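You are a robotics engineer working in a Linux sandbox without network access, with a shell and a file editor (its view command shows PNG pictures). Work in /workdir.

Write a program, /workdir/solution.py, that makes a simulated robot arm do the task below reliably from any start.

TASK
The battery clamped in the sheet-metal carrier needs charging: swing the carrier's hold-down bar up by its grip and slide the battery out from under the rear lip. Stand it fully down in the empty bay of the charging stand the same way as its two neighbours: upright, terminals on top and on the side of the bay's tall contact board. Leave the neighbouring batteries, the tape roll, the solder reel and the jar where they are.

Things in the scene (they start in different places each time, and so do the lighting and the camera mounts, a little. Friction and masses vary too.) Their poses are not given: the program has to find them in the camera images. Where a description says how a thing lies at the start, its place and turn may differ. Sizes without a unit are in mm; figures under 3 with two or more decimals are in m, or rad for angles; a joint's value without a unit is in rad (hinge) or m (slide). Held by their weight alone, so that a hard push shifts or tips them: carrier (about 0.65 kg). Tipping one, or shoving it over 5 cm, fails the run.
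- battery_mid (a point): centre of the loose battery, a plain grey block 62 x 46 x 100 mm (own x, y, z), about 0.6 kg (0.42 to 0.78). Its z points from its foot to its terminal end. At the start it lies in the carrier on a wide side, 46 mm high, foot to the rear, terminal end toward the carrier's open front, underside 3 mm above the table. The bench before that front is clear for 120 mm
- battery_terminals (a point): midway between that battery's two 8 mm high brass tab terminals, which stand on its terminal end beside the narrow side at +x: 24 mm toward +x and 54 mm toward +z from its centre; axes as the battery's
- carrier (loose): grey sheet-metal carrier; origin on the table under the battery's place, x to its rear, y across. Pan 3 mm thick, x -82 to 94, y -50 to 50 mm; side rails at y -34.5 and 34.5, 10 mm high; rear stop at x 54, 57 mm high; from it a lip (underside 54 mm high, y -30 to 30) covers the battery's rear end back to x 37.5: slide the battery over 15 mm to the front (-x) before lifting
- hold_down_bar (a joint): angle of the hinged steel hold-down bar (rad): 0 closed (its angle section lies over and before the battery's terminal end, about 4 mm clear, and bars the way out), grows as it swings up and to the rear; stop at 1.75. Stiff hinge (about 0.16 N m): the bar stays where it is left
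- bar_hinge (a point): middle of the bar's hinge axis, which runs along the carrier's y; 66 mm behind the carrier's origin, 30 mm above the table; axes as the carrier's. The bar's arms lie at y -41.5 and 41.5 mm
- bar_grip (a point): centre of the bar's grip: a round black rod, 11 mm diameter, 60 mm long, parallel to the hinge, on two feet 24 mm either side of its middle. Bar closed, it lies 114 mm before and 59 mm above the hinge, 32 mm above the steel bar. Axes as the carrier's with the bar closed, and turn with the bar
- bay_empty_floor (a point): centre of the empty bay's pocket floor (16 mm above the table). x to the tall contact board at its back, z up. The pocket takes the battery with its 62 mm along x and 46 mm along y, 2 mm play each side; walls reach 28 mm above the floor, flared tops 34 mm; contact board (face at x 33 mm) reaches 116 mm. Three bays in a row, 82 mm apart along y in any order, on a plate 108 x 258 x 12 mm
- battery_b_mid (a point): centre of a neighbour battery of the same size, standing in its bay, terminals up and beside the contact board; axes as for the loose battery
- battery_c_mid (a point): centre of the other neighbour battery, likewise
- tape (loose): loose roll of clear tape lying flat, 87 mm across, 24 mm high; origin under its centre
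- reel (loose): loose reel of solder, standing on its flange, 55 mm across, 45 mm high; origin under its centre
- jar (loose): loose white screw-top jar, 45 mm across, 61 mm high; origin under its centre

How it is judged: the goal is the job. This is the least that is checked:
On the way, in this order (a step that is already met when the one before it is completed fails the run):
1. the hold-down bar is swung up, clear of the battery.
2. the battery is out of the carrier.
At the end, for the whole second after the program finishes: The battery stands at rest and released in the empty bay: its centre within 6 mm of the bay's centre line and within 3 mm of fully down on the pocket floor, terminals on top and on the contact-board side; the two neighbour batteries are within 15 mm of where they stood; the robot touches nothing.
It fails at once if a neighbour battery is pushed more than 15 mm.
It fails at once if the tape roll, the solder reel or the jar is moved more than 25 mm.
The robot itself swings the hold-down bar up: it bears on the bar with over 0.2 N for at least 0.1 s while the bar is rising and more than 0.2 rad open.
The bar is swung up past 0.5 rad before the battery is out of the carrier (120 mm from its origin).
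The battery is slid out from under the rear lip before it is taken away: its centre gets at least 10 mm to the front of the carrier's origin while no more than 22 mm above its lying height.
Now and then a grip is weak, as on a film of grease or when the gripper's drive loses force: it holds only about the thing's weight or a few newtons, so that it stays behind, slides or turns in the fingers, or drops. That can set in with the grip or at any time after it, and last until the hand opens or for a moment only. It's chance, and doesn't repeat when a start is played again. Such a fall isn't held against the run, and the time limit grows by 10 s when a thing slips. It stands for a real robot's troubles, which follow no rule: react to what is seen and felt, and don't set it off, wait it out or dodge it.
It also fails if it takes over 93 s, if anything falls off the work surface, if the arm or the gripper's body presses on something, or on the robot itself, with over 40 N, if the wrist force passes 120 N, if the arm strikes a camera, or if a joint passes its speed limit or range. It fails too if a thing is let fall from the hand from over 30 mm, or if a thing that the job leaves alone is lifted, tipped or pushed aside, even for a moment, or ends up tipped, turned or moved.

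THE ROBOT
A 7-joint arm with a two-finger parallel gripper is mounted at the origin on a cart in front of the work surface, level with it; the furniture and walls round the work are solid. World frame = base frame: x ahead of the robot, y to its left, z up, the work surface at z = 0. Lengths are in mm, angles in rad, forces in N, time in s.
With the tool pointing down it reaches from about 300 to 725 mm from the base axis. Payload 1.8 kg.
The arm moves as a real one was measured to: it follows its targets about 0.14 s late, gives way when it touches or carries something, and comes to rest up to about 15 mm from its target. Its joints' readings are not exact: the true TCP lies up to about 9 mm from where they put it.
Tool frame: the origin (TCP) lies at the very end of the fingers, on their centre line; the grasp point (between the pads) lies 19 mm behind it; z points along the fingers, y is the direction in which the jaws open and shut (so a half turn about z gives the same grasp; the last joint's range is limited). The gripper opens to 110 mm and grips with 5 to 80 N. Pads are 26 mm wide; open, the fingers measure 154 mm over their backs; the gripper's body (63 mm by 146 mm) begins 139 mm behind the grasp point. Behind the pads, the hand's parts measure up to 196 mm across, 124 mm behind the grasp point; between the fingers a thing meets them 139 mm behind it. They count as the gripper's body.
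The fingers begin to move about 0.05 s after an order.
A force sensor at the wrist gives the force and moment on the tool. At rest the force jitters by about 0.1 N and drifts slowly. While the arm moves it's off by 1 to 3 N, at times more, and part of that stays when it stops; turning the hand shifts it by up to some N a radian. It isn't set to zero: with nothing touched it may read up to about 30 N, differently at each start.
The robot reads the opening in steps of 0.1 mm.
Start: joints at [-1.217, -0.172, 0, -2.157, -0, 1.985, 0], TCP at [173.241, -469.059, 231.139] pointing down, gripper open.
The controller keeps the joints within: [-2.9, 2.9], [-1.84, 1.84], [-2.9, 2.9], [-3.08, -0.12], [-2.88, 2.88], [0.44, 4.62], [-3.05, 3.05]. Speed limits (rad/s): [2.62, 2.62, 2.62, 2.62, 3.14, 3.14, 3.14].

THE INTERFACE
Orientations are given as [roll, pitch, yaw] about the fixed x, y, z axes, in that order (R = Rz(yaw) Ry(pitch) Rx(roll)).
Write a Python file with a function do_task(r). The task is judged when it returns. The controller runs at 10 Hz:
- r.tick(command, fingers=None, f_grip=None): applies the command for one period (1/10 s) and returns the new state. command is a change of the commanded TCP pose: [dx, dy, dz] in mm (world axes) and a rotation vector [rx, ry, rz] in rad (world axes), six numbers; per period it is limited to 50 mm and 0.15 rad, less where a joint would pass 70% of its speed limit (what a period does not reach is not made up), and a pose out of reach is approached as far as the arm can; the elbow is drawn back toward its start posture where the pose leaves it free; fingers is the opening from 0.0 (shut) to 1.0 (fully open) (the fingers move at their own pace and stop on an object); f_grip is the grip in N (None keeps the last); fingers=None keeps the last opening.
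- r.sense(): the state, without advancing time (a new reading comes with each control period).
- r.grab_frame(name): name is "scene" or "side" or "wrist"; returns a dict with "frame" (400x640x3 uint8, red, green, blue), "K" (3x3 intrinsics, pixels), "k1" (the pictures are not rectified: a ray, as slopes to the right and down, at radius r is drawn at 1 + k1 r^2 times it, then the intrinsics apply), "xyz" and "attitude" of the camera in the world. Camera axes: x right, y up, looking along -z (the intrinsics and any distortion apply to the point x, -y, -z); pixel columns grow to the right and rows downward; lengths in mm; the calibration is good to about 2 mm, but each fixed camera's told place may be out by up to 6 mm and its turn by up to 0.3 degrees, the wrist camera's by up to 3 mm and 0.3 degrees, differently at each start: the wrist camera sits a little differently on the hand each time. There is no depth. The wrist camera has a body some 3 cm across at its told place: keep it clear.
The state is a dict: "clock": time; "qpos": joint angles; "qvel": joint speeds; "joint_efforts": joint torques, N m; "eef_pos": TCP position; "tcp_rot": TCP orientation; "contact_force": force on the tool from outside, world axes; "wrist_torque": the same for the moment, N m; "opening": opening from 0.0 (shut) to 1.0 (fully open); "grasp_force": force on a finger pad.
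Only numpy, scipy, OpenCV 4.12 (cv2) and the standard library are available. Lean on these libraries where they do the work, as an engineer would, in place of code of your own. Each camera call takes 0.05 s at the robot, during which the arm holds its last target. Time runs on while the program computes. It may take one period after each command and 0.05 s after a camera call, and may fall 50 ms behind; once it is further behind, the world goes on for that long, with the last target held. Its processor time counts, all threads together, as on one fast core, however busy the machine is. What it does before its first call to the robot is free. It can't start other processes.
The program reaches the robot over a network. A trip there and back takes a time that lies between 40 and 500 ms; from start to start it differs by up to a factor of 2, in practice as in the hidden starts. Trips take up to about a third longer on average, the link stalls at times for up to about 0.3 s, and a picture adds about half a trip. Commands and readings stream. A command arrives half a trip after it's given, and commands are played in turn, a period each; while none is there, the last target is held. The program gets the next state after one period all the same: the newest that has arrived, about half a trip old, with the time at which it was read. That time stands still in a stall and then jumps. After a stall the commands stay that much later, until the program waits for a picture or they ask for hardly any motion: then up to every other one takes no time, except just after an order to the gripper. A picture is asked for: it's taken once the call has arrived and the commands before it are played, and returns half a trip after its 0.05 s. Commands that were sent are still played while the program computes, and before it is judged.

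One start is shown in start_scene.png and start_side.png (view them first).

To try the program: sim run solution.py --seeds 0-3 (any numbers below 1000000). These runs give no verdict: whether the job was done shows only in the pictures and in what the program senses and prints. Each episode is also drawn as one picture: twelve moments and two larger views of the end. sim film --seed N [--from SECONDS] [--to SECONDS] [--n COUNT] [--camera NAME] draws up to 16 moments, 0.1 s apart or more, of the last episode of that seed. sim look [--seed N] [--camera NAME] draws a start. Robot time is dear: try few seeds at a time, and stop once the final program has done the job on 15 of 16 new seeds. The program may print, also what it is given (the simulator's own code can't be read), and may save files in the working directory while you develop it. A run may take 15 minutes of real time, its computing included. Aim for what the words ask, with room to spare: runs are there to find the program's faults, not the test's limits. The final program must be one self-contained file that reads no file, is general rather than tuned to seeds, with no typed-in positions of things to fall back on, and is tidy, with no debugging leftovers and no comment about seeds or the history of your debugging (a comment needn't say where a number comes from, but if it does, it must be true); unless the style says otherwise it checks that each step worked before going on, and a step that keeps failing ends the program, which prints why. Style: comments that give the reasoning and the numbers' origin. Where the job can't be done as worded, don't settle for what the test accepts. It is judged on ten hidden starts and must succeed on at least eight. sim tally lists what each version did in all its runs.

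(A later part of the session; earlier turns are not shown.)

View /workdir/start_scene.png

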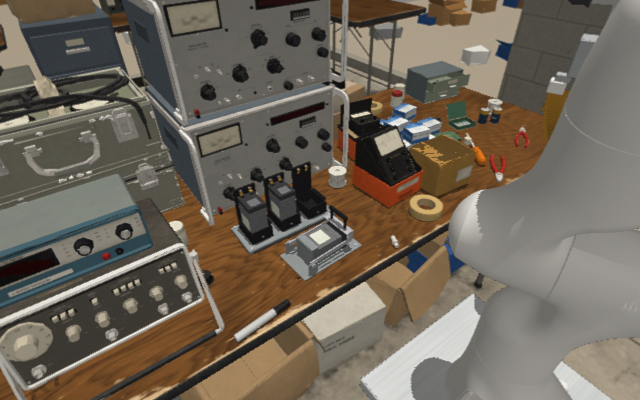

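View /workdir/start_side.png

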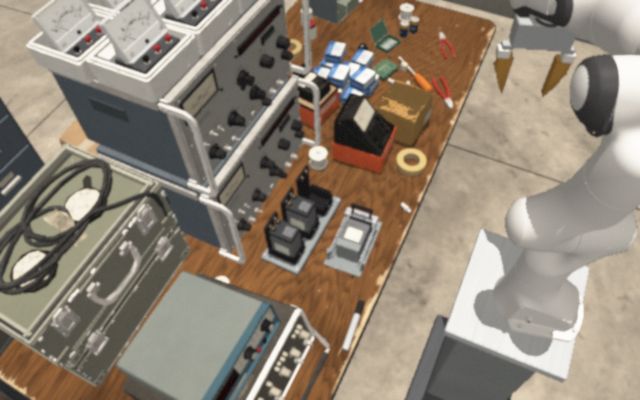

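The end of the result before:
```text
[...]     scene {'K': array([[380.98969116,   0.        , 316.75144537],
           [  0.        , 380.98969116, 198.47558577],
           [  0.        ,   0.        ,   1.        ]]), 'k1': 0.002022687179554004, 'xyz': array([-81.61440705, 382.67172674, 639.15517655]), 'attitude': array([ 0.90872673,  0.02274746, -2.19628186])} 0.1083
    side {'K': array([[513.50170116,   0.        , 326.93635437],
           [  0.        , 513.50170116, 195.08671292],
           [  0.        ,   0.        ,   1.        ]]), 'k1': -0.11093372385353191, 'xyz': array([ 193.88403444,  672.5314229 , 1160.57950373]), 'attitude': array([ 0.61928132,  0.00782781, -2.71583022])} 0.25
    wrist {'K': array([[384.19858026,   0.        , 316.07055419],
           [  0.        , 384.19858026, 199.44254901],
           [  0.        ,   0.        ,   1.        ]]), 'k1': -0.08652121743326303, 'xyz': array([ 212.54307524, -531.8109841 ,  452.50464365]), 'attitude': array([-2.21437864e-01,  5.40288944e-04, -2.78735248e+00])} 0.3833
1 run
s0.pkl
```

```bash
cd /workdir; cat > g.py <<'E'
import numpy as np,pickle,cv2
from scipy.spatial.transform import Rotation as Ro
np.set_printoptions(precision=3,suppress=True,linewidth=150)
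def Rm(a): return Ro.from_euler('xyz',a).as_matrix()
def ray(f,uv):
    p=cv2.undistortPointsIter(np.array(uv,float).reshape(1,1,2),f['K'],np.array([f['k1'],0,0,0]),None,None,(3,50,1e-9)).ravel()
    d=Rm(f['attitude'])@np.array([p[0],-p[1],-1]);return d/np.linalg.norm(d)
def onz(f,uv,z=0):
    d=ray(f,uv);return f['xyz']+d*(z-f['xyz'][2])/d[2]
def tri(*obs):
    A=np.zeros((3,3));b=np.zeros(3)
    for f,uv in obs:
        d=ray(f,uv);M=np.eye(3)-np.outer(d,d);A+=M;b+=M@f['xyz']
    return np.linalg.solve(A,b)
def proj(f,P):
    q=(np.asarray(P,float)-f['xyz'])@Rm(f['attitude']);x=q[...,0]/-q[...,2];y=q[...,1]/q[...,2]
    s=1+f['k1']*(x*x+y*y);K=f['K']
    return np.stack([K[0,0]*x*s+K[0,2],K[1,1]*y*s+K[1,2]],-1)
E
python3 -c "
from g import *
d=pickle.load(open('data/s0.pkl','rb'));s=d['s'];R=Rm(s['tcp_rot']);w=d['wrist']
print(R,R.T@(w['xyz']-s['eef_pos']),R.T@Rm(w['attitude']),sep='\n')
f=d['side']
for n,uv,z in [('carrier',(329,262),49),('st1',(242,268),12),('st2',(280,282),12),('st3',(316,208),12),('tape',(401,157),24),('reel',(311,150),45),('handle',(232,260),0),('handleR',(308,140),0),('edge',(370,300),0),('edge',(440,130),0),('jar',(212,278),61)]: print(n,onz(f,uv,z))
cv2.imwrite('m.png',np.vstack([cv2.resize(d[n]['frame'][...,::-1],None,fx=2.5,fy=2.5,interpolation=cv2.INTER_CUBIC) for n in ('scene','side')]))
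"
```

View /workdir/m.png

```text
[[ 0.346 -0.938  0.   ]
 [-0.938 -0.346 -0.   ]
 [ 0.     0.    -1.   ]]
[  72.667  -15.119 -221.212]
[[ 0.     0.976  0.22 ]
 [ 1.    -0.001  0.   ]
 [ 0.001  0.22  -0.976]]
carrier [441.788 134.781  49.   ]
st1 [642.073 222.262  12.   ]
st2 [537.211 217.068  12.   ]
st3 [549.508 -18.39   12.   ]
tape [ 397.749 -270.977   24.   ]
reel [ 636.926 -173.288   45.   ]
handle [681.667 208.234   0.   ]
handleR [ 680.053 -239.436    0.   ]
edge [318.749 165.537   0.   ]
edge [ 328.363 -442.097    0.   ]
jar [675.214 294.705  61.   ]
```

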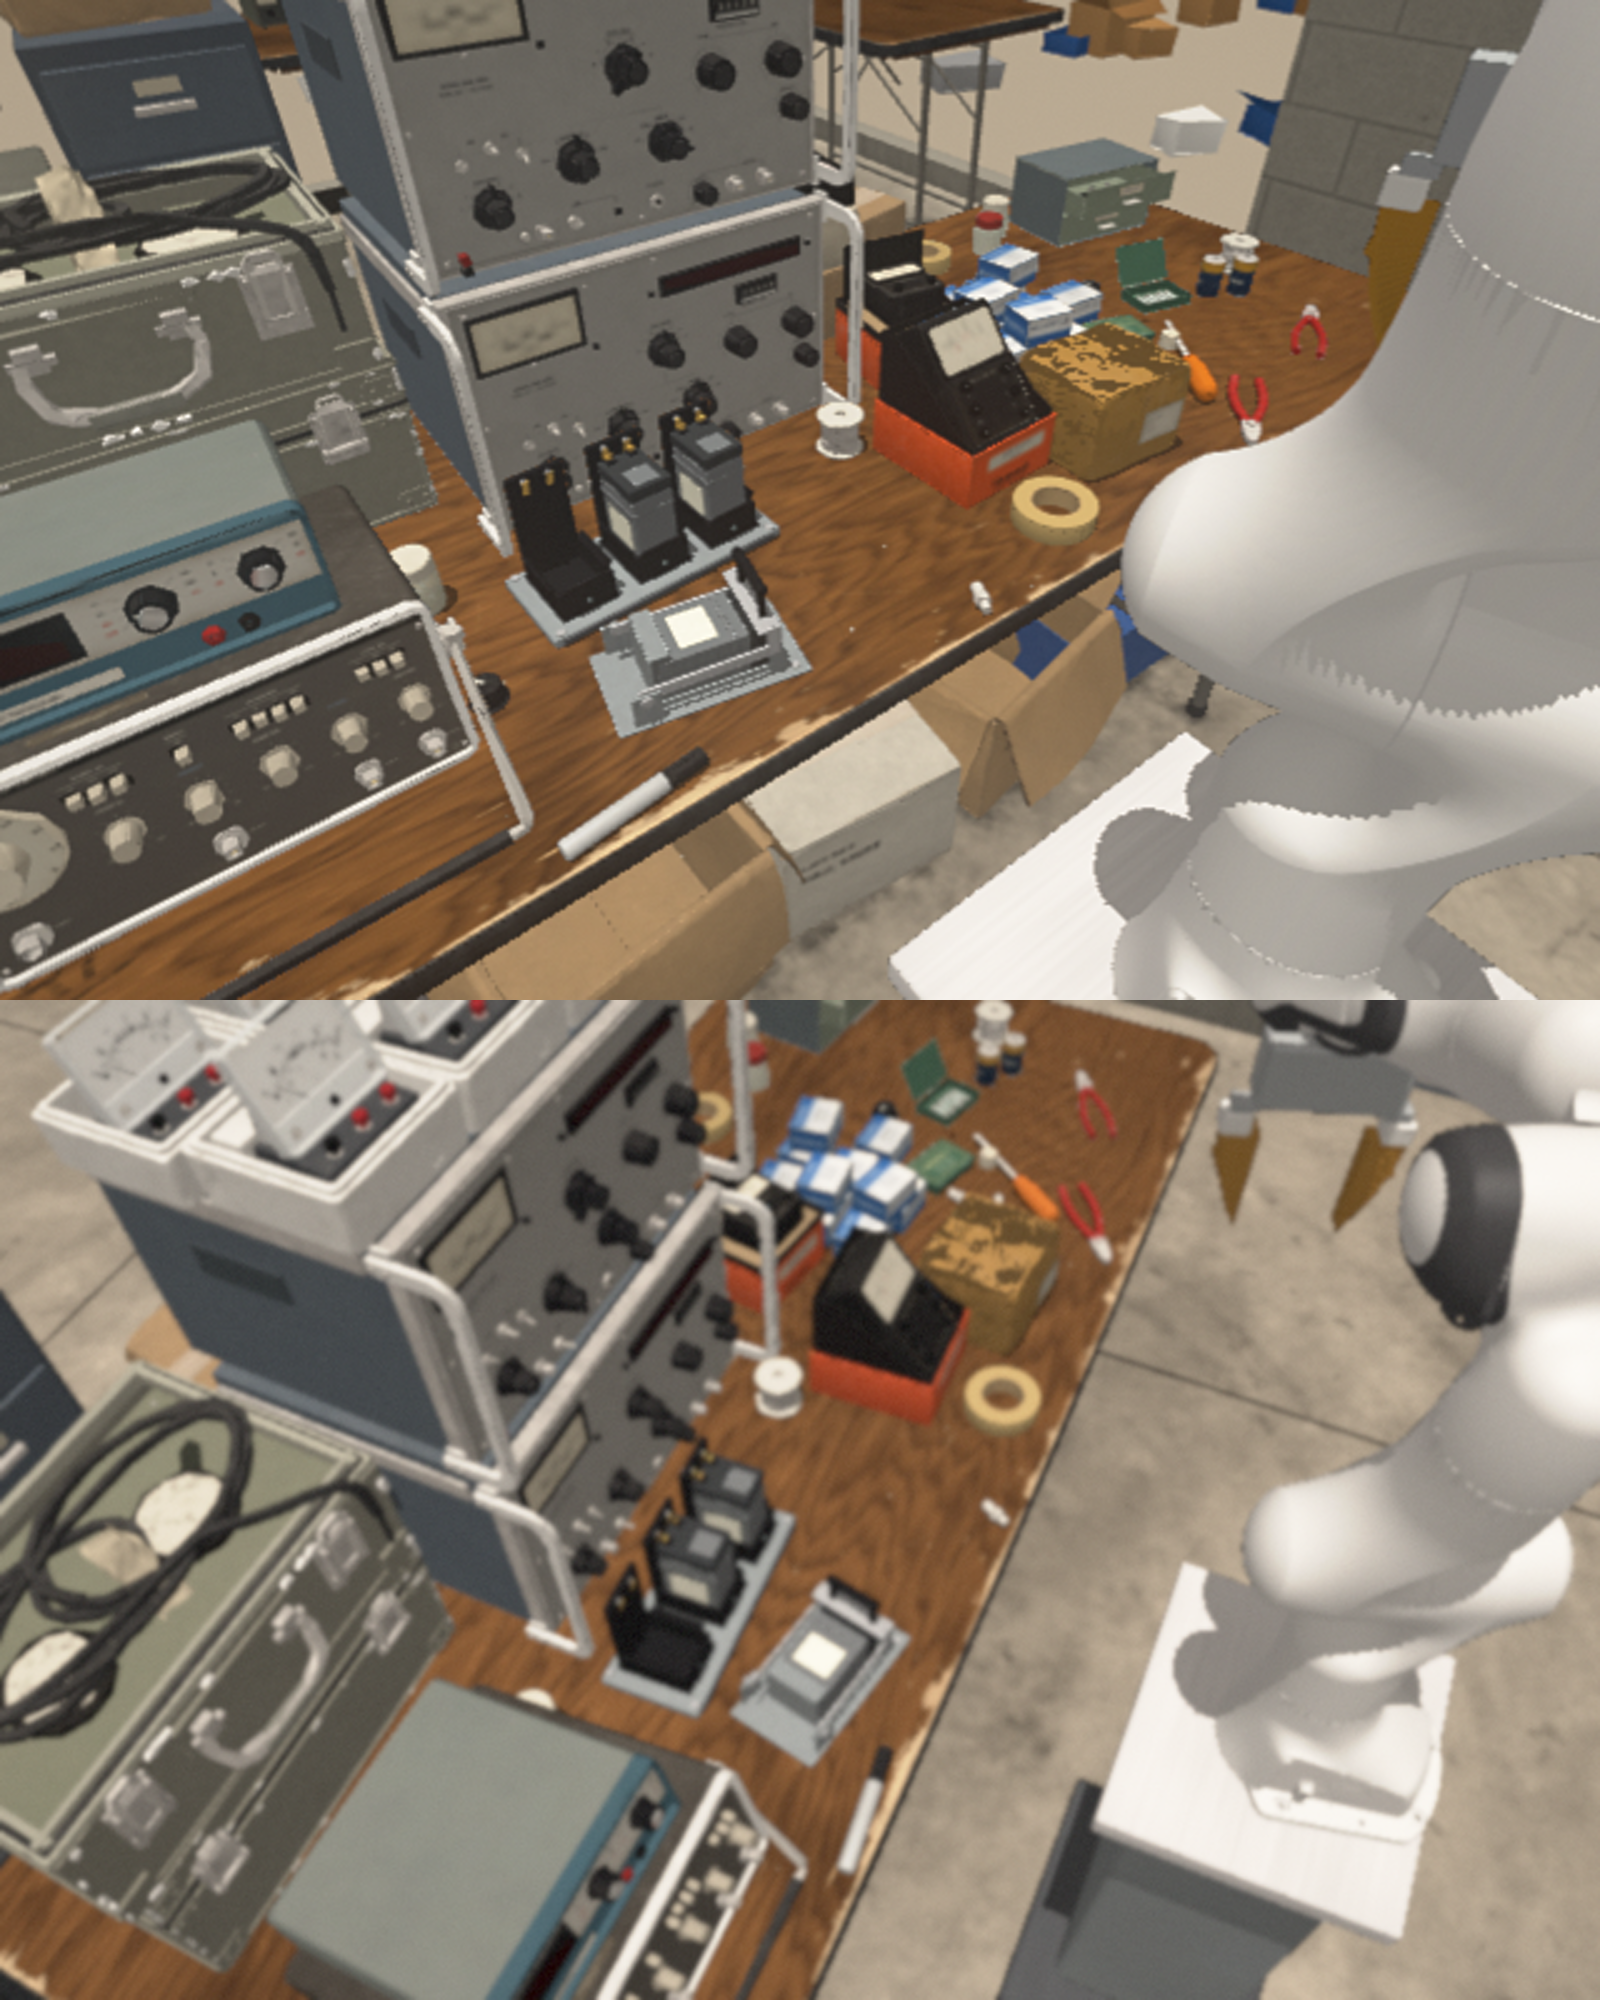

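```bash
cd /workdir; cat > s1.py <<'E'
import numpy as np, pickle, time
from scipy.spatial.transform import Rotation as Ro
def Rm(a): return Ro.from_euler('xyz',a).as_matrix()
def tool(yaw,tilt=0): return Rm([0,0,np.radians(yaw)])@Rm([0,np.radians(tilt),0])@np.diag([1.,-1,-1])
def do_task(r):
    s=r.sense(); C=[s['eef_pos'].copy(),Rm(s['tcp_rot'])]; log=[]; pics=[]
    def tick(d,fi=None):
        s=r.tick(d,fi); C[0]=C[0]+d[:3]; C[1]=Ro.from_rotvec(d[3:]).as_matrix()@C[1]; log.append((C[0],C[1],s))
    def move(p,R,T,hold=8,fi=None):
        d=np.r_[p-C[0],Ro.from_matrix(R@C[1].T).as_rotvec()]
        u=np.linspace(0,1,int(T*10)+1); u=u*u*(3-2*u)
        for k in np.diff(u): tick(d*k,fi)
        for k in range(hold): tick(np.zeros(6))
    def pic(n='wrist'):
        f=r.grab_frame(n); f['s']=r.sense(); f['name']=n; pics.append(f)
    pic('scene');pic('side');pic()
    move([470,130,250],tool(-90),2.5);pic()
    move([450,110,140],tool(-90),1);pic()
    move([450,70,130],tool(-90,40),1.3);pic()
    move([540,80,190],tool(0,-15),2);pic()
    move([590,80,170],tool(0,-15),1,fi=0.42);pic();pic('scene');pic('side')
    move([590,80,180],tool(0,-15),.3,fi=0);pic()
    for k in range(4): move(C[0]+[0,-3,0],C[1],.1,6)
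    for k in range(4): move(C[0]+[-3,0,0],C[1],.1,6)
    pickle.dump((log,pics),open('data/s1_%d.pkl'%int(abs(s['contact_force'][0])*1000),'wb')); print(int(abs(s['contact_force'][0])*1000))
E
sim run s1.py --seeds 0-2; ls data
cat > a.py <<'E'
from g import *
import glob
def fk(q):
    T=np.eye(4)
    for a,d,al,t in zip([0,0,0,82.5,-82.5,0,88],[333,0,316,0,384,0,107],np.array([0,-1,1,1,-1,1,1])*np.pi/2,q):
        c,s,ca,sa=np.cos(t),np.sin(t),np.cos(al),np.sin(al)
        T=T@np.array([[c,-s,0,a],[s*ca,c*ca,-sa,-d*sa],[s*sa,c*sa,ca,d*ca],[0,0,0,1]])
    return T
rows=[]
for fn in sorted(glob.glob('data/s1_*')):
    log,pics=pickle.load(open(fn,'rb'));print(fn)
    for f in pics:
        if f['name']=='wrist':
            s=f['s'];R=Rm(s['tcp_rot']);T=fk(s['qpos']);print(s['clock'],s['eef_pos'],R.T@(f['xyz']-s['eef_pos']),Ro.from_matrix(R.T@Rm(f['attitude'])).as_rotvec(),T[:3,:3].T@(s['eef_pos']-T[:3,3]),Ro.from_matrix(T[:3,:3].T@R).as_rotvec())
    rows.append(np.vstack([pics[i]['frame'][...,::-1] for i in (3,4,5,6,7)]))
cv2.imwrite('m.png',np.hstack(rows))
for p,R,s in log: print(round(s['clock'],2),p.round(1),(s['eef_pos']-p).round(1),Ro.from_matrix(Rm(s['tcp_rot'])@R.T).as_rotvec(),s['contact_force'].round(1))
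E
python3 a.py
```

View /workdir/m.png

```text
seed 0: ran (21.35 s)
  peaks (forces smoothed over 0.04 s; joint_speed as a share of its limit): {'wrist_N': 1.33, 'joint_speed': 0.35}
  printed:
    2407
seed 1: ran (21.32 s)
  peaks (forces smoothed over 0.04 s; joint_speed as a share of its limit): {'wrist_N': 1.34, 'joint_speed': 0.35}
  printed:
    667
seed 2: ran (21.07 s)
  peaks (forces smoothed over 0.04 s; joint_speed as a share of its limit): {'wrist_N': 1.34, 'joint_speed': 0.35}
  printed:
    180
seed 0 drawn, picture: /workdir/pics/film_4_0.png
seed 1 drawn, picture: /workdir/pics/film_4_1.png
seed 2 drawn, picture: /workdir/pics/film_4_2.png
3 run
s0.pkl
s1_180.pkl
s1_2407.pkl
s1_667.pkl
data/s1_180.pkl
0.3167 [ 173.214 -468.962  231.264] [  72.667  -15.118 -221.209] [2.105 2.104 0.235] [  0.   -0.  241.3] [ 0. -0.  0.]
3.7333 [464.043 128.649 248.692] [  72.705  -15.061 -221.316] [2.105 2.104 0.235] [ -0.    0.  241.3] [-0. -0. -0.]
5.6417 [448.802 111.264 141.721] [  72.664  -15.141 -221.024] [2.105 2.104 0.234] [ -0.    0.  241.3] [-0. -0. -0.]
7.8583 [445.563  68.213 124.633] [  72.612  -15.156 -221.161] [2.105 2.104 0.235] [ -0.   -0.  241.3] [-0. -0. -0.]
10.775 [544.586  82.607 184.009] [  72.66   -15.158 -221.19 ] [2.105 2.104 0.235] [ -0.   -0.  241.3] [ 0. -0.  0.]
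12.6917 [583.825  80.781 166.679] [  72.665  -15.128 -221.205] [2.105 2.104 0.235] [  0.   -0.  241.3] [ 0. -0.  0.]
14.1333 [589.76   81.866 174.428] [  72.674  -15.119 -221.212] [2.105 2.104 0.235] [ -0.   -0.  241.3] [ 0. -0.  0.]
data/s1_2407.pkl
0.3833 [ 173.211 -468.961  231.265] [  72.665  -15.118 -221.213] [2.105 2.104 0.235] [ -0.   -0.  241.3] [ 0. -0. -0.]
3.825 [464.046 128.671 248.676] [  72.704  -15.05  -221.345] [2.105 2.104 0.235] [ -0.    0.  241.3] [ 0. -0.  0.]
5.7667 [448.816 111.275 141.756] [  72.666  -15.145 -220.994] [2.105 2.104 0.234] [ -0.    0.  241.3] [-0. -0.  0.]
8.0083 [445.566  68.208 124.633] [  72.609  -15.158 -221.165] [2.105 2.104 0.235] [ -0.   -0.  241.3] [-0. -0. -0.]
10.9417 [544.584  82.608 183.999] [  72.663  -15.153 -221.204] [2.105 2.104 0.235] [ -0.   -0.  241.3] [ 0. -0.  0.]
12.8833 [583.83   80.778 166.678] [  72.663  -15.126 -221.211] [2.105 2.104 0.235] [ -0.   -0.  241.3] [ 0. -0.  0.]
14.3917 [589.77   81.859 174.43 ] [  72.668  -15.123 -221.214] [2.105 2.104 0.235] [ -0.   -0.  241.3] [ 0. -0.  0.]
data/s1_667.pkl
0.375 [ 173.21  -468.956  231.26 ] [  72.667  -15.12  -221.217] [2.105 2.104 0.235] [  0.   -0.  241.3] [ 0.  0. -0.]
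3.8083 [464.051 128.645 248.701] [  72.701  -15.061 -221.312] [2.105 2.104 0.235] [ -0.   -0.  241.3] [-0. -0.  0.]
5.7417 [448.812 111.269 141.741] [  72.664  -15.142 -221.01 ] [2.105 2.104 0.234] [ -0.    0.  241.3] [-0. -0. -0.]
7.9833 [445.569  68.205 124.638] [  72.609  -15.156 -221.157] [2.105 2.104 0.235] [ -0.   -0.  241.3] [-0. -0.  0.]
10.925 [544.594  82.6   184.01 ] [  72.656  -15.164 -221.195] [2.105 2.104 0.235] [ -0.   -0.  241.3] [ 0. -0. -0.]
12.8667 [583.83   80.782 166.682] [  72.664  -15.126 -221.207] [2.105 2.104 0.235] [ -0.   -0.  241.3] [ 0. -0.  0.]
14.3583 [589.773  81.861 174.439] [  72.666  -15.121 -221.207] [2.105 2.104 0.235] [ -0.   -0.  241.3] [ 0. -0.  0.]
0.47 [ 174.6 -466.2  231.4] [-1.4 -2.8 -0.1] [-0.    -0.     0.002] [ 0.6 -4.4 -2. ]
0.57 [ 178.6 -458.1  231.6] [ -5.3 -10.8  -0.4] [0.    0.    0.007] [ 0.6 -4.4 -1.4]
0.68 [ 185.  -445.2  232. ] [-10.6 -22.6  -1.5] [0.001 0.001 0.017] [-0.3 -4.6 -2.1]
0.78 [ 193.6 -427.9  232.5] [-15.6 -35.7  -3.9] [0.005 0.004 0.027] [-0.  -4.9 -3.3]
0.88 [ 204.1 -406.7  233.2] [-19.3 -47.7  -6.4] [0.008 0.008 0.034] [-0.3 -5.7 -2.2]
0.97 [ 216.3 -382.   234. ] [-21.3 -57.3  -7.6] [0.01  0.011 0.04 ] [ 1.3 -6.  -2.8]
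1.07 [ 230.  -354.4  234.8] [-21.8 -63.8  -7.4] [0.012 0.011 0.045] [-1.1 -4.7 -1.5]
1.18 [ 244.9 -324.2  235.8] [-22.  -68.3  -6.2] [0.014 0.011 0.05 ] [-1.6 -5.8 -4.2]
1.27 [ 260.9 -292.   236.8] [-22.3 -71.2  -4.8] [0.015 0.011 0.053] [ 0.9 -3.7 -0.7]
1.38 [ 277.7 -258.1  237.9] [-22.7 -72.9  -3.6] [0.015 0.01  0.057] [ 1.7 -3.6 -1. ]
1.48 [ 295.  -223.1  239. ] [-23.2 -73.7  -3. ] [0.015 0.01  0.059] [ 1.4 -3.3 -1.7]
1.57 [ 312.7 -187.4  240.1] [-23.8 -73.7  -2.7] [0.015 0.01  0.06 ] [ 0.  -3.  -3.7]
1.68 [ 330.5 -151.5  241.2] [-24.4 -73.1  -2.6] [0.013 0.01  0.061] [-1.8 -3.5 -1.5]
1.77 [ 348.2 -115.8  242.3] [-25.  -72.   -2.6] [0.009 0.01  0.06 ] [-0.9 -3.8 -2.1]
1.88 [365.5 -80.8 243.4] [-25.4 -70.4  -2.7] [0.005 0.009 0.06 ] [ 1.1 -3.   1.3]
1.98 [382.3 -47.  244.5] [-26.6 -68.5  -4.4] [-0.     0.007  0.057] [ 0.6 -3.5 -1.3]
2.08 [398.3 -14.7 245.5] [-29.5 -65.8  -6.7] [-0.005  0.008  0.054] [ 1.9 -3.6 -2.5]
2.17 [413.2  15.4 246.4] [-32.6 -63.7  -6.6] [-0.015  0.005  0.05 ] [ 3.1 -1.9 -2.7]
2.27 [426.9  43.1 247.3] [-34.8 -61.2  -4.5] [-0.027  0.001  0.046] [ 2.4 -3.3 -0.6]
2.38 [439.1  67.7 248.1] [-34.6 -57.8  -2.3] [-0.036 -0.005  0.042] [ 0.5 -3.5 -0.4]
2.48 [449.6  88.9 248.7] [-32.1 -51.2  -1.1] [-0.036 -0.012  0.037] [ 0.6 -4.2 -2.3]
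2.58 [458.2 106.2 249.3] [-28.4 -41.8  -1. ] [-0.025 -0.016  0.031] [ 0.9 -2.  -2.5]
2.67 [464.6 119.1 249.7] [-24.3 -33.1  -1.1] [-0.018 -0.015  0.026] [ 1.4 -3.9 -0.4]
2.77 [468.6 127.2 249.9] [-19.5 -24.4  -1.2] [-0.014 -0.013  0.02 ] [ 0.2 -3.8 -0.5]
2.88 [470. 130. 250.] [-14.  -14.6  -1.2] [-0.009 -0.01   0.015] [ 0.5 -3.2 -2.1]
2.98 [470. 130. 250.] [-9.1 -6.  -1.7] [-0.005 -0.007  0.011] [-0.2 -3.7 -2.2]
3.08 [470. 130. 250.] [-6.6 -1.7 -2.3] [-0.001 -0.003  0.01 ] [ 0.6 -4.1 -2.2]
3.17 [470. 130. 250.] [-5.6 -1.  -2.6] [ 0.002 -0.     0.009] [ 0.7 -4.4 -2. ]
3.27 [470. 130. 250.] [-5.4 -1.8 -2.5] [0.003 0.001 0.008] [ 0.8 -4.4 -2.3]
3.38 [470. 130. 250.] [-5.5 -2.3 -2.2] [0.004 0.002 0.008] [ 0.2 -4.5 -2.1]
3.48 [470. 130. 250.] [-5.7 -2.3 -1.7] [0.004 0.002 0.008] [ 0.7 -4.5 -2. ]
3.58 [470. 130. 250.] [-5.8 -2.  -1.4] [0.005 0.002 0.008] [ 0.6 -4.5 -2.1]
3.67 [470. 130. 250.] [-5.9 -1.7 -1.3] [0.005 0.002 0.008] [ 0.4 -4.5 -2. ]
3.91 [469.4 129.4 246.9] [-5.4 -0.5  1.5] [0.007 0.003 0.009] [ 0.1 -4.3 -1.9]
4.01 [467.9 127.9 238.6] [-3.6  1.1  9.4] [0.008 0.003 0.009] [ 0.1 -4.  -2.3]
4.11 [465.7 125.7 226.2] [-0.3  3.4 20.4] [0.009 0.002 0.009] [ 0.9 -4.1 -1.3]
4.21 [463.  123.  211.3] [ 3.5  5.7 30.1] [0.011 0.    0.009] [ 1.1 -4.7 -0.8]
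4.31 [460. 120. 195.] [ 6.1  7.  35.3] [0.013 0.    0.009] [ 1.9 -4.7 -1.4]
4.41 [457.  117.  178.7] [ 7.3  7.5 36.1] [0.014 0.001 0.009] [ 0.1 -4.1  0.1]
4.51 [454.3 114.3 163.8] [ 7.1  7.2 33.6] [0.014 0.003 0.008] [ 0.6 -3.6 -1.1]
4.61 [452.1 112.1 151.4] [ 6.   6.4 28.5] [0.014 0.006 0.007] [ 1.7 -4.7 -1.4]
4.71 [450.6 110.6 143.1] [ 4.2  5.  21.3] [0.014 0.007 0.007] [ 1.4 -6.4 -2.7]
4.81 [450. 110. 140.] [ 1.7  3.2 11.8] [0.013 0.009 0.008] [ 0.3 -4.5 -2.2]
4.91 [450. 110. 140.] [-0.6  1.6  3.4] [0.013 0.011 0.008] [ 0.1 -4.7 -2.9]
5.01 [450. 110. 140.] [-1.9  0.9 -0.3] [0.013 0.012 0.008] [ 0.  -4.5 -2.4]
5.11 [450. 110. 140.] [-2.   0.9 -0.5] [0.013 0.012 0.009] [ 0.7 -4.5 -1.6]
5.21 [450. 110. 140.] [-1.7  1.2 -0. ] [0.013 0.01  0.009] [ 0.6 -4.4 -1.8]
5.31 [450. 110. 140.] [-1.6  1.3  0.4] [0.013 0.01  0.009] [ 0.4 -4.3 -1.7]
5.41 [450. 110. 140.] [-1.5  1.4  0.7] [0.013 0.009 0.009] [ 0.4 -4.6 -2. ]
5.51 [450. 110. 140.] [-1.4  1.3  1.1] [0.013 0.008 0.009] [ 0.6 -4.5 -1.8]
5.61 [450. 110. 140.] [-1.3  1.3  1.4] [0.013 0.008 0.009] [ 0.4 -4.3 -1.9]
5.84 [450.  109.3 139.8] [-1.2  2.1  2.1] [0.002 0.007 0.009] [ 0.7 -4.5 -1.9]
5.94 [450.  107.5 139.4] [-1.1  3.6  2.6] [-0.03   0.007  0.008] [ 0.1 -3.8 -1.9]
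6.04 [450.  104.6 138.6] [-0.2  4.   3.2] [-0.076  0.006  0.001] [ 0.5 -4.2 -1.3]
6.14 [450.  101.  137.7] [0.4 5.7 3. ] [-0.114  0.007 -0.004] [ 0.7 -2.7 -1.5]
6.24 [450.   96.8 136.7] [0.7 7.7 2.4] [-0.137  0.011 -0.004] [ 0.3 -2.5 -1.1]
6.34 [450.   92.3 135.6] [0.6 7.7 2.1] [-0.152  0.014 -0.004] [-0.5 -3.7 -2.8]
6.44 [450.   87.7 134.4] [1.4 6.4 2.6] [-0.159  0.01  -0.005] [ 1.3 -3.9 -2. ]
6.54 [450.   83.2 133.3] [1.7 4.8 3.2] [-0.162  0.004 -0.007] [ 0.3 -4.  -1.9]
6.64 [450.   79.  132.3] [0.2 4.2 3.5] [-0.156  0.003 -0.007] [ 0.1 -5.5 -1.8]
6.74 [450.   75.4 131.4] [-2.   4.2  2.7] [-0.144  0.002 -0.007] [ 0.7 -6.1 -1. ]
6.84 [450.   72.5 130.6] [-5.3  4.   0.5] [-0.126  0.003 -0.007] [ 0.1 -4.1 -4.1]
6.94 [450.   70.7 130.2] [-7.8  2.8 -1.6] [-0.101  0.005 -0.006] [-0.4 -4.4 -2.5]
7.04 [450.  70. 130.] [-8.4  0.3 -3.3] [-0.068  0.006 -0.006] [ 0.6 -4.7 -3. ]
7.14 [450.  70. 130.] [-7.7 -2.4 -5. ] [-0.04   0.007 -0.007] [ 0.2 -4.6 -2.7]
7.24 [450.  70. 130.] [-6.4 -3.8 -6.3] [-0.029  0.009 -0.006] [ 0.4 -5.4 -3.3]
7.34 [450.  70. 130.] [-5.4 -3.5 -6.6] [-0.025  0.01  -0.005] [ 0.1 -4.7 -2.6]
7.44 [450.  70. 130.] [-4.8 -2.6 -5.9] [-0.024  0.009 -0.004] [ 0.3 -4.6 -2.1]
7.54 [450.  70. 130.] [-4.4 -1.8 -5.5] [-0.024  0.008 -0.002] [ 0.1 -4.7 -2.4]
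7.64 [450.  70. 130.] [-4.3 -1.5 -5.4] [-0.024  0.008 -0.001] [ 0.3 -4.7 -2.4]
7.74 [450.  70. 130.] [-4.4 -1.5 -5.4] [-0.024  0.008 -0.001] [ 0.4 -4.7 -2.2]
7.84 [450.  70. 130.] [-4.4 -1.6 -5.4] [-0.024  0.008 -0.001] [ 0.3 -4.4 -2.4]
8.08 [450.7  70.1 130.4] [-5.1 -1.9 -5.8] [-0.019  0.014 -0.012] [ 0.5 -4.8 -2.3]
8.18 [452.5  70.3 131.7] [-6.7 -1.8 -6.8] [-0.004  0.027 -0.04 ] [ 0.5 -4.8 -2.8]
8.28 [455.5  70.6 133.6] [-8.2 -0.9 -7.7] [ 0.02   0.042 -0.077] [-0.6 -4.6 -2.5]
8.38 [459.4  71.  136.2] [-9.1  1.  -7.8] [ 0.048  0.056 -0.114] [-0.2 -5.  -1.9]
8.48 [464.1  71.6 139.4] [-11.    1.6  -8.5] [ 0.069  0.072 -0.144] [ 0.7 -4.2 -3.8]
8.58 [469.4  72.2 143. ] [-13.1   1.2  -9.4] [ 0.085  0.088 -0.169] [ 0.4 -3.8 -3.2]
8.68 [475.4  72.8 146.9] [-14.3  -0.2 -10.6] [ 0.097  0.102 -0.19 ] [ 0.6 -4.7 -3.6]
8.78 [481.7  73.5 151.1] [-14.6  -1.6 -12.3] [ 0.105  0.112 -0.207] [ 1.4 -5.3 -3. ]
8.88 [488.3  74.3 155.5] [-14.   -2.2 -14.3] [ 0.11  0.12 -0.22] [ 0.5 -5.9 -2.8]
8.98 [495.  75. 160.] [-13.   -1.9 -16.2] [ 0.113  0.125 -0.227] [ 0.8 -5.3 -2.5]
9.08 [501.7  75.7 164.5] [-11.9  -1.2 -17.4] [ 0.114  0.127 -0.231] [ 1.3 -5.2 -2.5]
9.18 [508.3  76.5 168.9] [-10.8  -0.4 -17.7] [ 0.114  0.126 -0.23 ] [ 1.3 -3.8 -1.5]
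9.28 [514.6  77.2 173.1] [ -9.5   0.3 -16.8] [ 0.112  0.122 -0.225] [ 1.7 -3.9 -1.5]
9.38 [520.6  77.8 177. ] [ -6.7   1.  -14.6] [ 0.108  0.117 -0.215] [-0.6 -4.2 -1.8]
9.48 [525.9  78.4 180.6] [ -3.4   1.7 -12.3] [ 0.102  0.108 -0.201] [ 0.8 -3.  -2.3]
9.58 [530.6  79.  183.8] [ -0.9   2.2 -11. ] [ 0.094  0.098 -0.183] [ 0.8 -2.3 -0. ]
9.68 [534.5  79.4 186.4] [  0.7   2.5 -10.3] [ 0.084  0.087 -0.161] [ 1.6 -4.1 -1.5]
9.78 [537.5  79.7 188.3] [ 1.9  2.7 -9.7] [ 0.07   0.074 -0.134] [ 1.  -4.1 -0.6]
9.88 [539.3  79.9 189.6] [ 3.   2.8 -8.9] [ 0.055  0.059 -0.103] [ 1.  -3.7 -1.5]
9.98 [540.  80. 190.] [ 4.2  2.8 -7.8] [ 0.037  0.041 -0.068] [ 0.9 -2.8 -2.1]
10.08 [540.  80. 190.] [ 4.8  2.7 -6.8] [ 0.023  0.028 -0.04 ] [ 1.4 -3.5 -1.8]
10.18 [540.  80. 190.] [ 4.7  2.6 -6.3] [ 0.016  0.022 -0.026] [ 0.7 -3.2 -1.3]
10.28 [540.  80. 190.] [ 4.5  2.4 -6.1] [ 0.014  0.02  -0.021] [ 1.1 -3.8 -1.9]
10.38 [540.  80. 190.] [ 4.6  2.3 -6.1] [ 0.012  0.019 -0.019] [ 1.  -3.7 -1.9]
10.48 [540.  80. 190.] [ 4.6  2.4 -6.1] [ 0.012  0.019 -0.018] [ 1.  -3.6 -1.7]
10.58 [540.  80. 190.] [ 4.6  2.6 -6.1] [ 0.011  0.019 -0.017] [ 1.  -3.5 -1.9]
10.68 [540.  80. 190.] [ 4.6  2.7 -6. ] [ 0.011  0.019 -0.016] [ 0.7 -3.6 -1.8]
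10.78 [540.  80. 190.] [ 4.6  2.7 -6. ] [ 0.011  0.019 -0.015] [ 0.9 -3.2 -2. ]
11.03 [541.4  80.  189.4] [ 3.2  2.6 -5.4] [ 0.01   0.019 -0.015] [ 1.  -3.4 -1.8]
11.12 [545.2  80.  187.9] [-0.5  2.5 -3.8] [ 0.01   0.019 -0.015] [ 1.  -3.4 -2. ]
11.22 [550.8  80.  185.7] [-5.5  2.2 -1.3] [ 0.01   0.017 -0.014] [ 0.7 -3.3 -1.8]
11.32 [557.6  80.  183. ] [-11.1   1.6   2. ] [ 0.01   0.013 -0.014] [ 0.7 -3.  -1.8]
11.43 [565.  80. 180.] [-16.7   0.8   5. ] [ 0.01   0.009 -0.015] [ 0.8 -3.4 -1.9]
11.53 [572.4  80.  177. ] [-21.3  -0.    6.2] [ 0.009  0.005 -0.015] [ 0.3 -4.2 -2.1]
11.62 [579.2  80.  174.3] [-23.6  -0.5   5.9] [ 0.009  0.004 -0.015] [ 0.  -4.  -1.8]
11.72 [584.8  80.  172.1] [-23.   -0.6   4.8] [ 0.01   0.004 -0.015] [ 0.2 -4.5 -1.4]
11.82 [588.6  80.  170.6] [-19.9  -0.5   3. ] [ 0.01   0.005 -0.016] [ 1.1 -3.1 -1.5]
11.93 [590.  80. 170.] [-15.1  -0.3   0.4] [ 0.011  0.006 -0.016] [ 1.3 -3.5 -1.2]
12.03 [590.  80. 170.] [-10.4  -0.1  -2.1] [ 0.011  0.008 -0.016] [ 1.9 -4.  -1.9]
12.12 [590.  80. 170.] [-7.8  0.1 -3.5] [ 0.011  0.009 -0.016] [ 1.5 -3.5 -2.3]
12.22 [590.  80. 170.] [-6.7  0.4 -3.9] [ 0.011  0.01  -0.016] [ 0.9 -3.4 -1.4]
12.32 [590.  80. 170.] [-6.4  0.6 -3.6] [ 0.011  0.009 -0.016] [ 1.  -3.6 -1.8]
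12.43 [590.  80. 170.] [-6.2  0.8 -3.4] [ 0.012  0.009 -0.015] [ 0.6 -3.6 -1.5]
12.53 [590.  80. 170.] [-6.2  0.8 -3.3] [ 0.012  0.009 -0.015] [ 0.7 -3.6 -1.6]
12.62 [590.  80. 170.] [-6.2  0.8 -3.3] [ 0.012  0.009 -0.015] [ 0.7 -3.5 -1.6]
12.72 [590.  80. 170.] [-6.2  0.8 -3.3] [ 0.012  0.009 -0.015] [ 0.6 -3.6 -1.6]
13.22 [590.   80.  172.6] [-6.2  0.8 -5.9] [ 0.012  0.009 -0.015] [ 0.6 -3.6 -1.8]
13.32 [590.   80.  177.4] [ -5.8   0.9 -10.3] [ 0.012  0.008 -0.015] [ 0.8 -3.3 -2. ]
13.43 [590.  80. 180.] [ -4.4   1.1 -11.3] [ 0.012  0.005 -0.015] [ 0.8 -3.9 -2.4]
13.53 [590.  80. 180.] [-2.2  1.5 -8.7] [ 0.013  0.001 -0.015] [ 0.8 -3.6 -2.4]
13.62 [590.  80. 180.] [-0.8  1.7 -6.6] [ 0.013 -0.001 -0.015] [ 1.2 -3.6 -1.6]
13.72 [590.  80. 180.] [-0.1  1.8 -5.6] [ 0.013 -0.002 -0.015] [ 0.8 -3.4 -1.9]
13.82 [590.  80. 180.] [-0.1  1.8 -5.5] [ 0.013 -0.002 -0.015] [ 0.9 -3.4 -2.3]
13.93 [590.  80. 180.] [-0.2  1.8 -5.6] [ 0.013 -0.002 -0.015] [ 0.7 -3.3 -2.1]
14.03 [590.  80. 180.] [-0.2  1.8 -5.6] [ 0.013 -0.001 -0.015] [ 1.  -3.6 -2.1]
14.12 [590.  80. 180.] [-0.2  1.8 -5.6] [ 0.013 -0.001 -0.015] [ 0.9 -3.3 -2. ]
14.22 [590.  80. 180.] [-0.2  1.8 -5.6] [ 0.013 -0.001 -0.015] [ 0.8 -3.3 -2. ]
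14.46 [590.  77. 180.] [-0.2  4.9 -5.6] [ 0.014 -0.001 -0.015] [ 0.7 -3.2 -2.2]
14.56 [590.  77. 180.] [-0.1  4.3 -5.6] [ 0.013 -0.001 -0.015] [ 0.6 -2.8 -2.1]
14.66 [590.  77. 180.] [ 0.1  2.8 -5.6] [ 0.013 -0.001 -0.015] [ 1.  -3.5 -1.8]
14.76 [590.  77. 180.] [ 0.2  1.7 -5.6] [ 0.013 -0.001 -0.016] [ 1.  -3.3 -1.9]
14.86 [590.  77. 180.] [ 0.3  1.3 -5.6] [ 0.013 -0.001 -0.016] [ 0.9 -3.5 -1.7]
14.96 [590.  77. 180.] [ 0.2  1.4 -5.6] [ 0.013 -0.001 -0.016] [ 0.8 -3.5 -2. ]
15.06 [590.  77. 180.] [ 0.2  1.6 -5.6] [ 0.013 -0.001 -0.015] [ 1.  -3.3 -1.9]
15.16 [590.  74. 180.] [ 0.2  4.7 -5.6] [ 0.013 -0.001 -0.015] [ 0.8 -3.4 -1.7]
15.26 [590.  74. 180.] [ 0.3  4.2 -5.6] [ 0.012 -0.001 -0.015] [ 0.8 -3.1 -2.1]
15.36 [590.  74. 180.] [ 0.5  2.6 -5.6] [ 0.012 -0.001 -0.015] [ 1.  -3.8 -1.9]
15.46 [590.  74. 180.] [ 0.6  1.6 -5.6] [ 0.012 -0.001 -0.015] [ 0.8 -3.7 -1.7]
15.56 [590.  74. 180.] [ 0.7  1.2 -5.5] [ 0.011 -0.001 -0.016] [ 0.8 -3.7 -1.8]
15.66 [590.  74. 180.] [ 0.6  1.3 -5.6] [ 0.011 -0.001 -0.015] [ 0.8 -3.4 -1.8]
15.76 [590.  74. 180.] [ 0.6  1.4 -5.6] [ 0.011 -0.001 -0.015] [ 0.8 -3.3 -2. ]
15.86 [590.  71. 180.] [ 0.6  4.5 -5.6] [ 0.011 -0.001 -0.015] [ 0.6 -3.2 -1.9]
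15.96 [590.  71. 180.] [ 0.7  3.9 -5.6] [ 0.011 -0.001 -0.015] [ 0.6 -3.4 -1.5]
16.06 [590.  71. 180.] [ 0.9  2.5 -5.6] [ 0.011 -0.001 -0.015] [ 0.6 -4.  -2.3]
16.16 [590.  71. 180.] [ 1.   1.4 -5.6] [ 0.01  -0.001 -0.015] [ 0.7 -3.4 -1.8]
16.26 [590.  71. 180.] [ 1.   1.1 -5.5] [ 0.01  -0.001 -0.015] [ 0.8 -3.6 -1.6]
16.36 [590.  71. 180.] [ 1.   1.2 -5.5] [ 0.01  -0.001 -0.015] [ 0.7 -3.5 -1.8]
16.46 [590.  71. 180.] [ 1.   1.2 -5.6] [ 0.01  -0.001 -0.015] [ 0.7 -3.6 -1.8]
16.56 [590.  68. 180.] [ 1.   4.2 -5.6] [ 0.01  -0.001 -0.015] [ 0.7 -3.5 -2. ]
16.66 [590.  68. 180.] [ 1.1  3.7 -5.6] [ 0.01  -0.001 -0.015] [ 0.6 -3.3 -1.8]
16.76 [590.  68. 180.] [ 1.3  2.4 -5.6] [ 0.009 -0.001 -0.015] [ 0.6 -3.5 -1.7]
16.86 [590.  68. 180.] [ 1.4  1.5 -5.5] [ 0.009 -0.001 -0.015] [ 0.8 -3.5 -2. ]
16.96 [590.  68. 180.] [ 1.4  1.2 -5.5] [ 0.009 -0.001 -0.015] [ 0.9 -3.6 -1.8]
17.06 [590.  68. 180.] [ 1.4  1.2 -5.6] [ 0.009 -0.001 -0.015] [ 0.7 -3.5 -1.6]
17.16 [590.  68. 180.] [ 1.4  1.2 -5.5] [ 0.009 -0.001 -0.015] [ 0.8 -3.4 -1.7]
17.26 [587.  68. 180.] [ 4.4  1.2 -5.6] [ 0.009 -0.001 -0.015] [ 0.6 -3.6 -1.9]
17.36 [587.  68. 180.] [ 4.3  1.2 -5.6] [ 0.009 -0.001 -0.015] [ 0.9 -3.6 -1.8]
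17.46 [587.  68. 180.] [ 4.1  1.2 -5.7] [ 0.009 -0.001 -0.015] [ 0.9 -3.5 -1.7]
17.56 [587.  68. 180.] [ 4.1  1.1 -5.7] [ 0.009 -0.    -0.015] [ 0.7 -3.5 -1.8]
17.66 [587.  68. 180.] [ 4.1  1.1 -5.7] [ 0.009 -0.    -0.015] [ 0.7 -3.5 -1.9]
17.76 [587.  68. 180.] [ 4.1  1.1 -5.7] [ 0.009 -0.    -0.015] [ 0.9 -3.3 -1.8]
17.86 [587.  68. 180.] [ 4.1  1.1 -5.7] [ 0.009 -0.    -0.015] [ 0.9 -3.3 -1.8]
17.96 [584.  68. 180.] [ 7.1  1.1 -5.7] [ 0.009 -0.    -0.015] [ 0.8 -3.3 -2.1]
18.06 [584.  68. 180.] [ 6.9  1.1 -5.8] [ 0.009  0.    -0.015] [ 1.1 -3.2 -1.7]
18.16 [584.  68. 180.] [ 6.7  1.2 -5.9] [ 0.009  0.001 -0.015] [ 0.8 -3.6 -1.8]
18.26 [584.  68. 180.] [ 6.7  1.3 -5.9] [ 0.009  0.001 -0.015] [ 1.1 -3.5 -1.8]
18.36 [584.  68. 180.] [ 6.6  1.3 -6. ] [ 0.009  0.001 -0.014] [ 0.8 -3.4 -1.8]
18.46 [584.  68. 180.] [ 6.6  1.3 -6. ] [ 0.009  0.001 -0.014] [ 0.8 -3.7 -1.5]
18.56 [584.  68. 180.] [ 6.6  1.3 -5.9] [ 0.009  0.001 -0.014] [ 0.8 -3.8 -1.9]
18.66 [581.  68. 180.] [ 9.6  1.3 -5.9] [ 0.009  0.001 -0.014] [ 0.9 -3.5 -1.7]
18.76 [581.  68. 180.] [ 9.5  1.4 -6. ] [ 0.009  0.001 -0.014] [ 0.8 -3.8 -1.5]
18.86 [581.  68. 180.] [ 9.3  1.5 -6.1] [ 0.009  0.002 -0.014] [ 0.8 -3.7 -1.6]
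18.96 [581.  68. 180.] [ 9.2  1.6 -6.2] [ 0.009  0.002 -0.014] [ 1.1 -3.7 -1.8]
19.06 [581.  68. 180.] [ 9.2  1.6 -6.2] [ 0.009  0.002 -0.014] [ 0.9 -3.5 -1.8]
19.16 [581.  68. 180.] [ 9.2  1.6 -6.2] [ 0.009  0.002 -0.014] [ 0.9 -3.6 -1.8]
19.26 [581.  68. 180.] [ 9.2  1.6 -6.2] [ 0.008  0.002 -0.014] [ 0.8 -3.9 -1.8]
19.36 [578.  68. 180.] [12.2  1.6 -6.2] [ 0.009  0.002 -0.014] [ 0.8 -3.6 -1.8]
19.46 [578.  68. 180.] [11.8  1.6 -6.4] [ 0.008  0.003 -0.014] [ 1.3 -3.9 -1.7]
19.56 [578.  68. 180.] [10.6  1.6 -6.7] [ 0.008  0.004 -0.014] [ 0.9 -3.7 -2.1]
19.66 [578.  68. 180.] [ 9.8  1.6 -6.8] [ 0.008  0.004 -0.013] [ 0.3 -3.7 -1.6]
19.76 [578.  68. 180.] [ 9.4  1.6 -6.6] [ 0.008  0.004 -0.013] [ 0.9 -3.6 -1.8]
19.86 [578.  68. 180.] [ 9.3  1.6 -6.5] [ 0.008  0.004 -0.013] [ 0.9 -3.6 -1.7]
19.96 [578.  68. 180.] [ 9.2  1.6 -6.5] [ 0.008  0.004 -0.013] [ 0.7 -3.5 -1.8]
```

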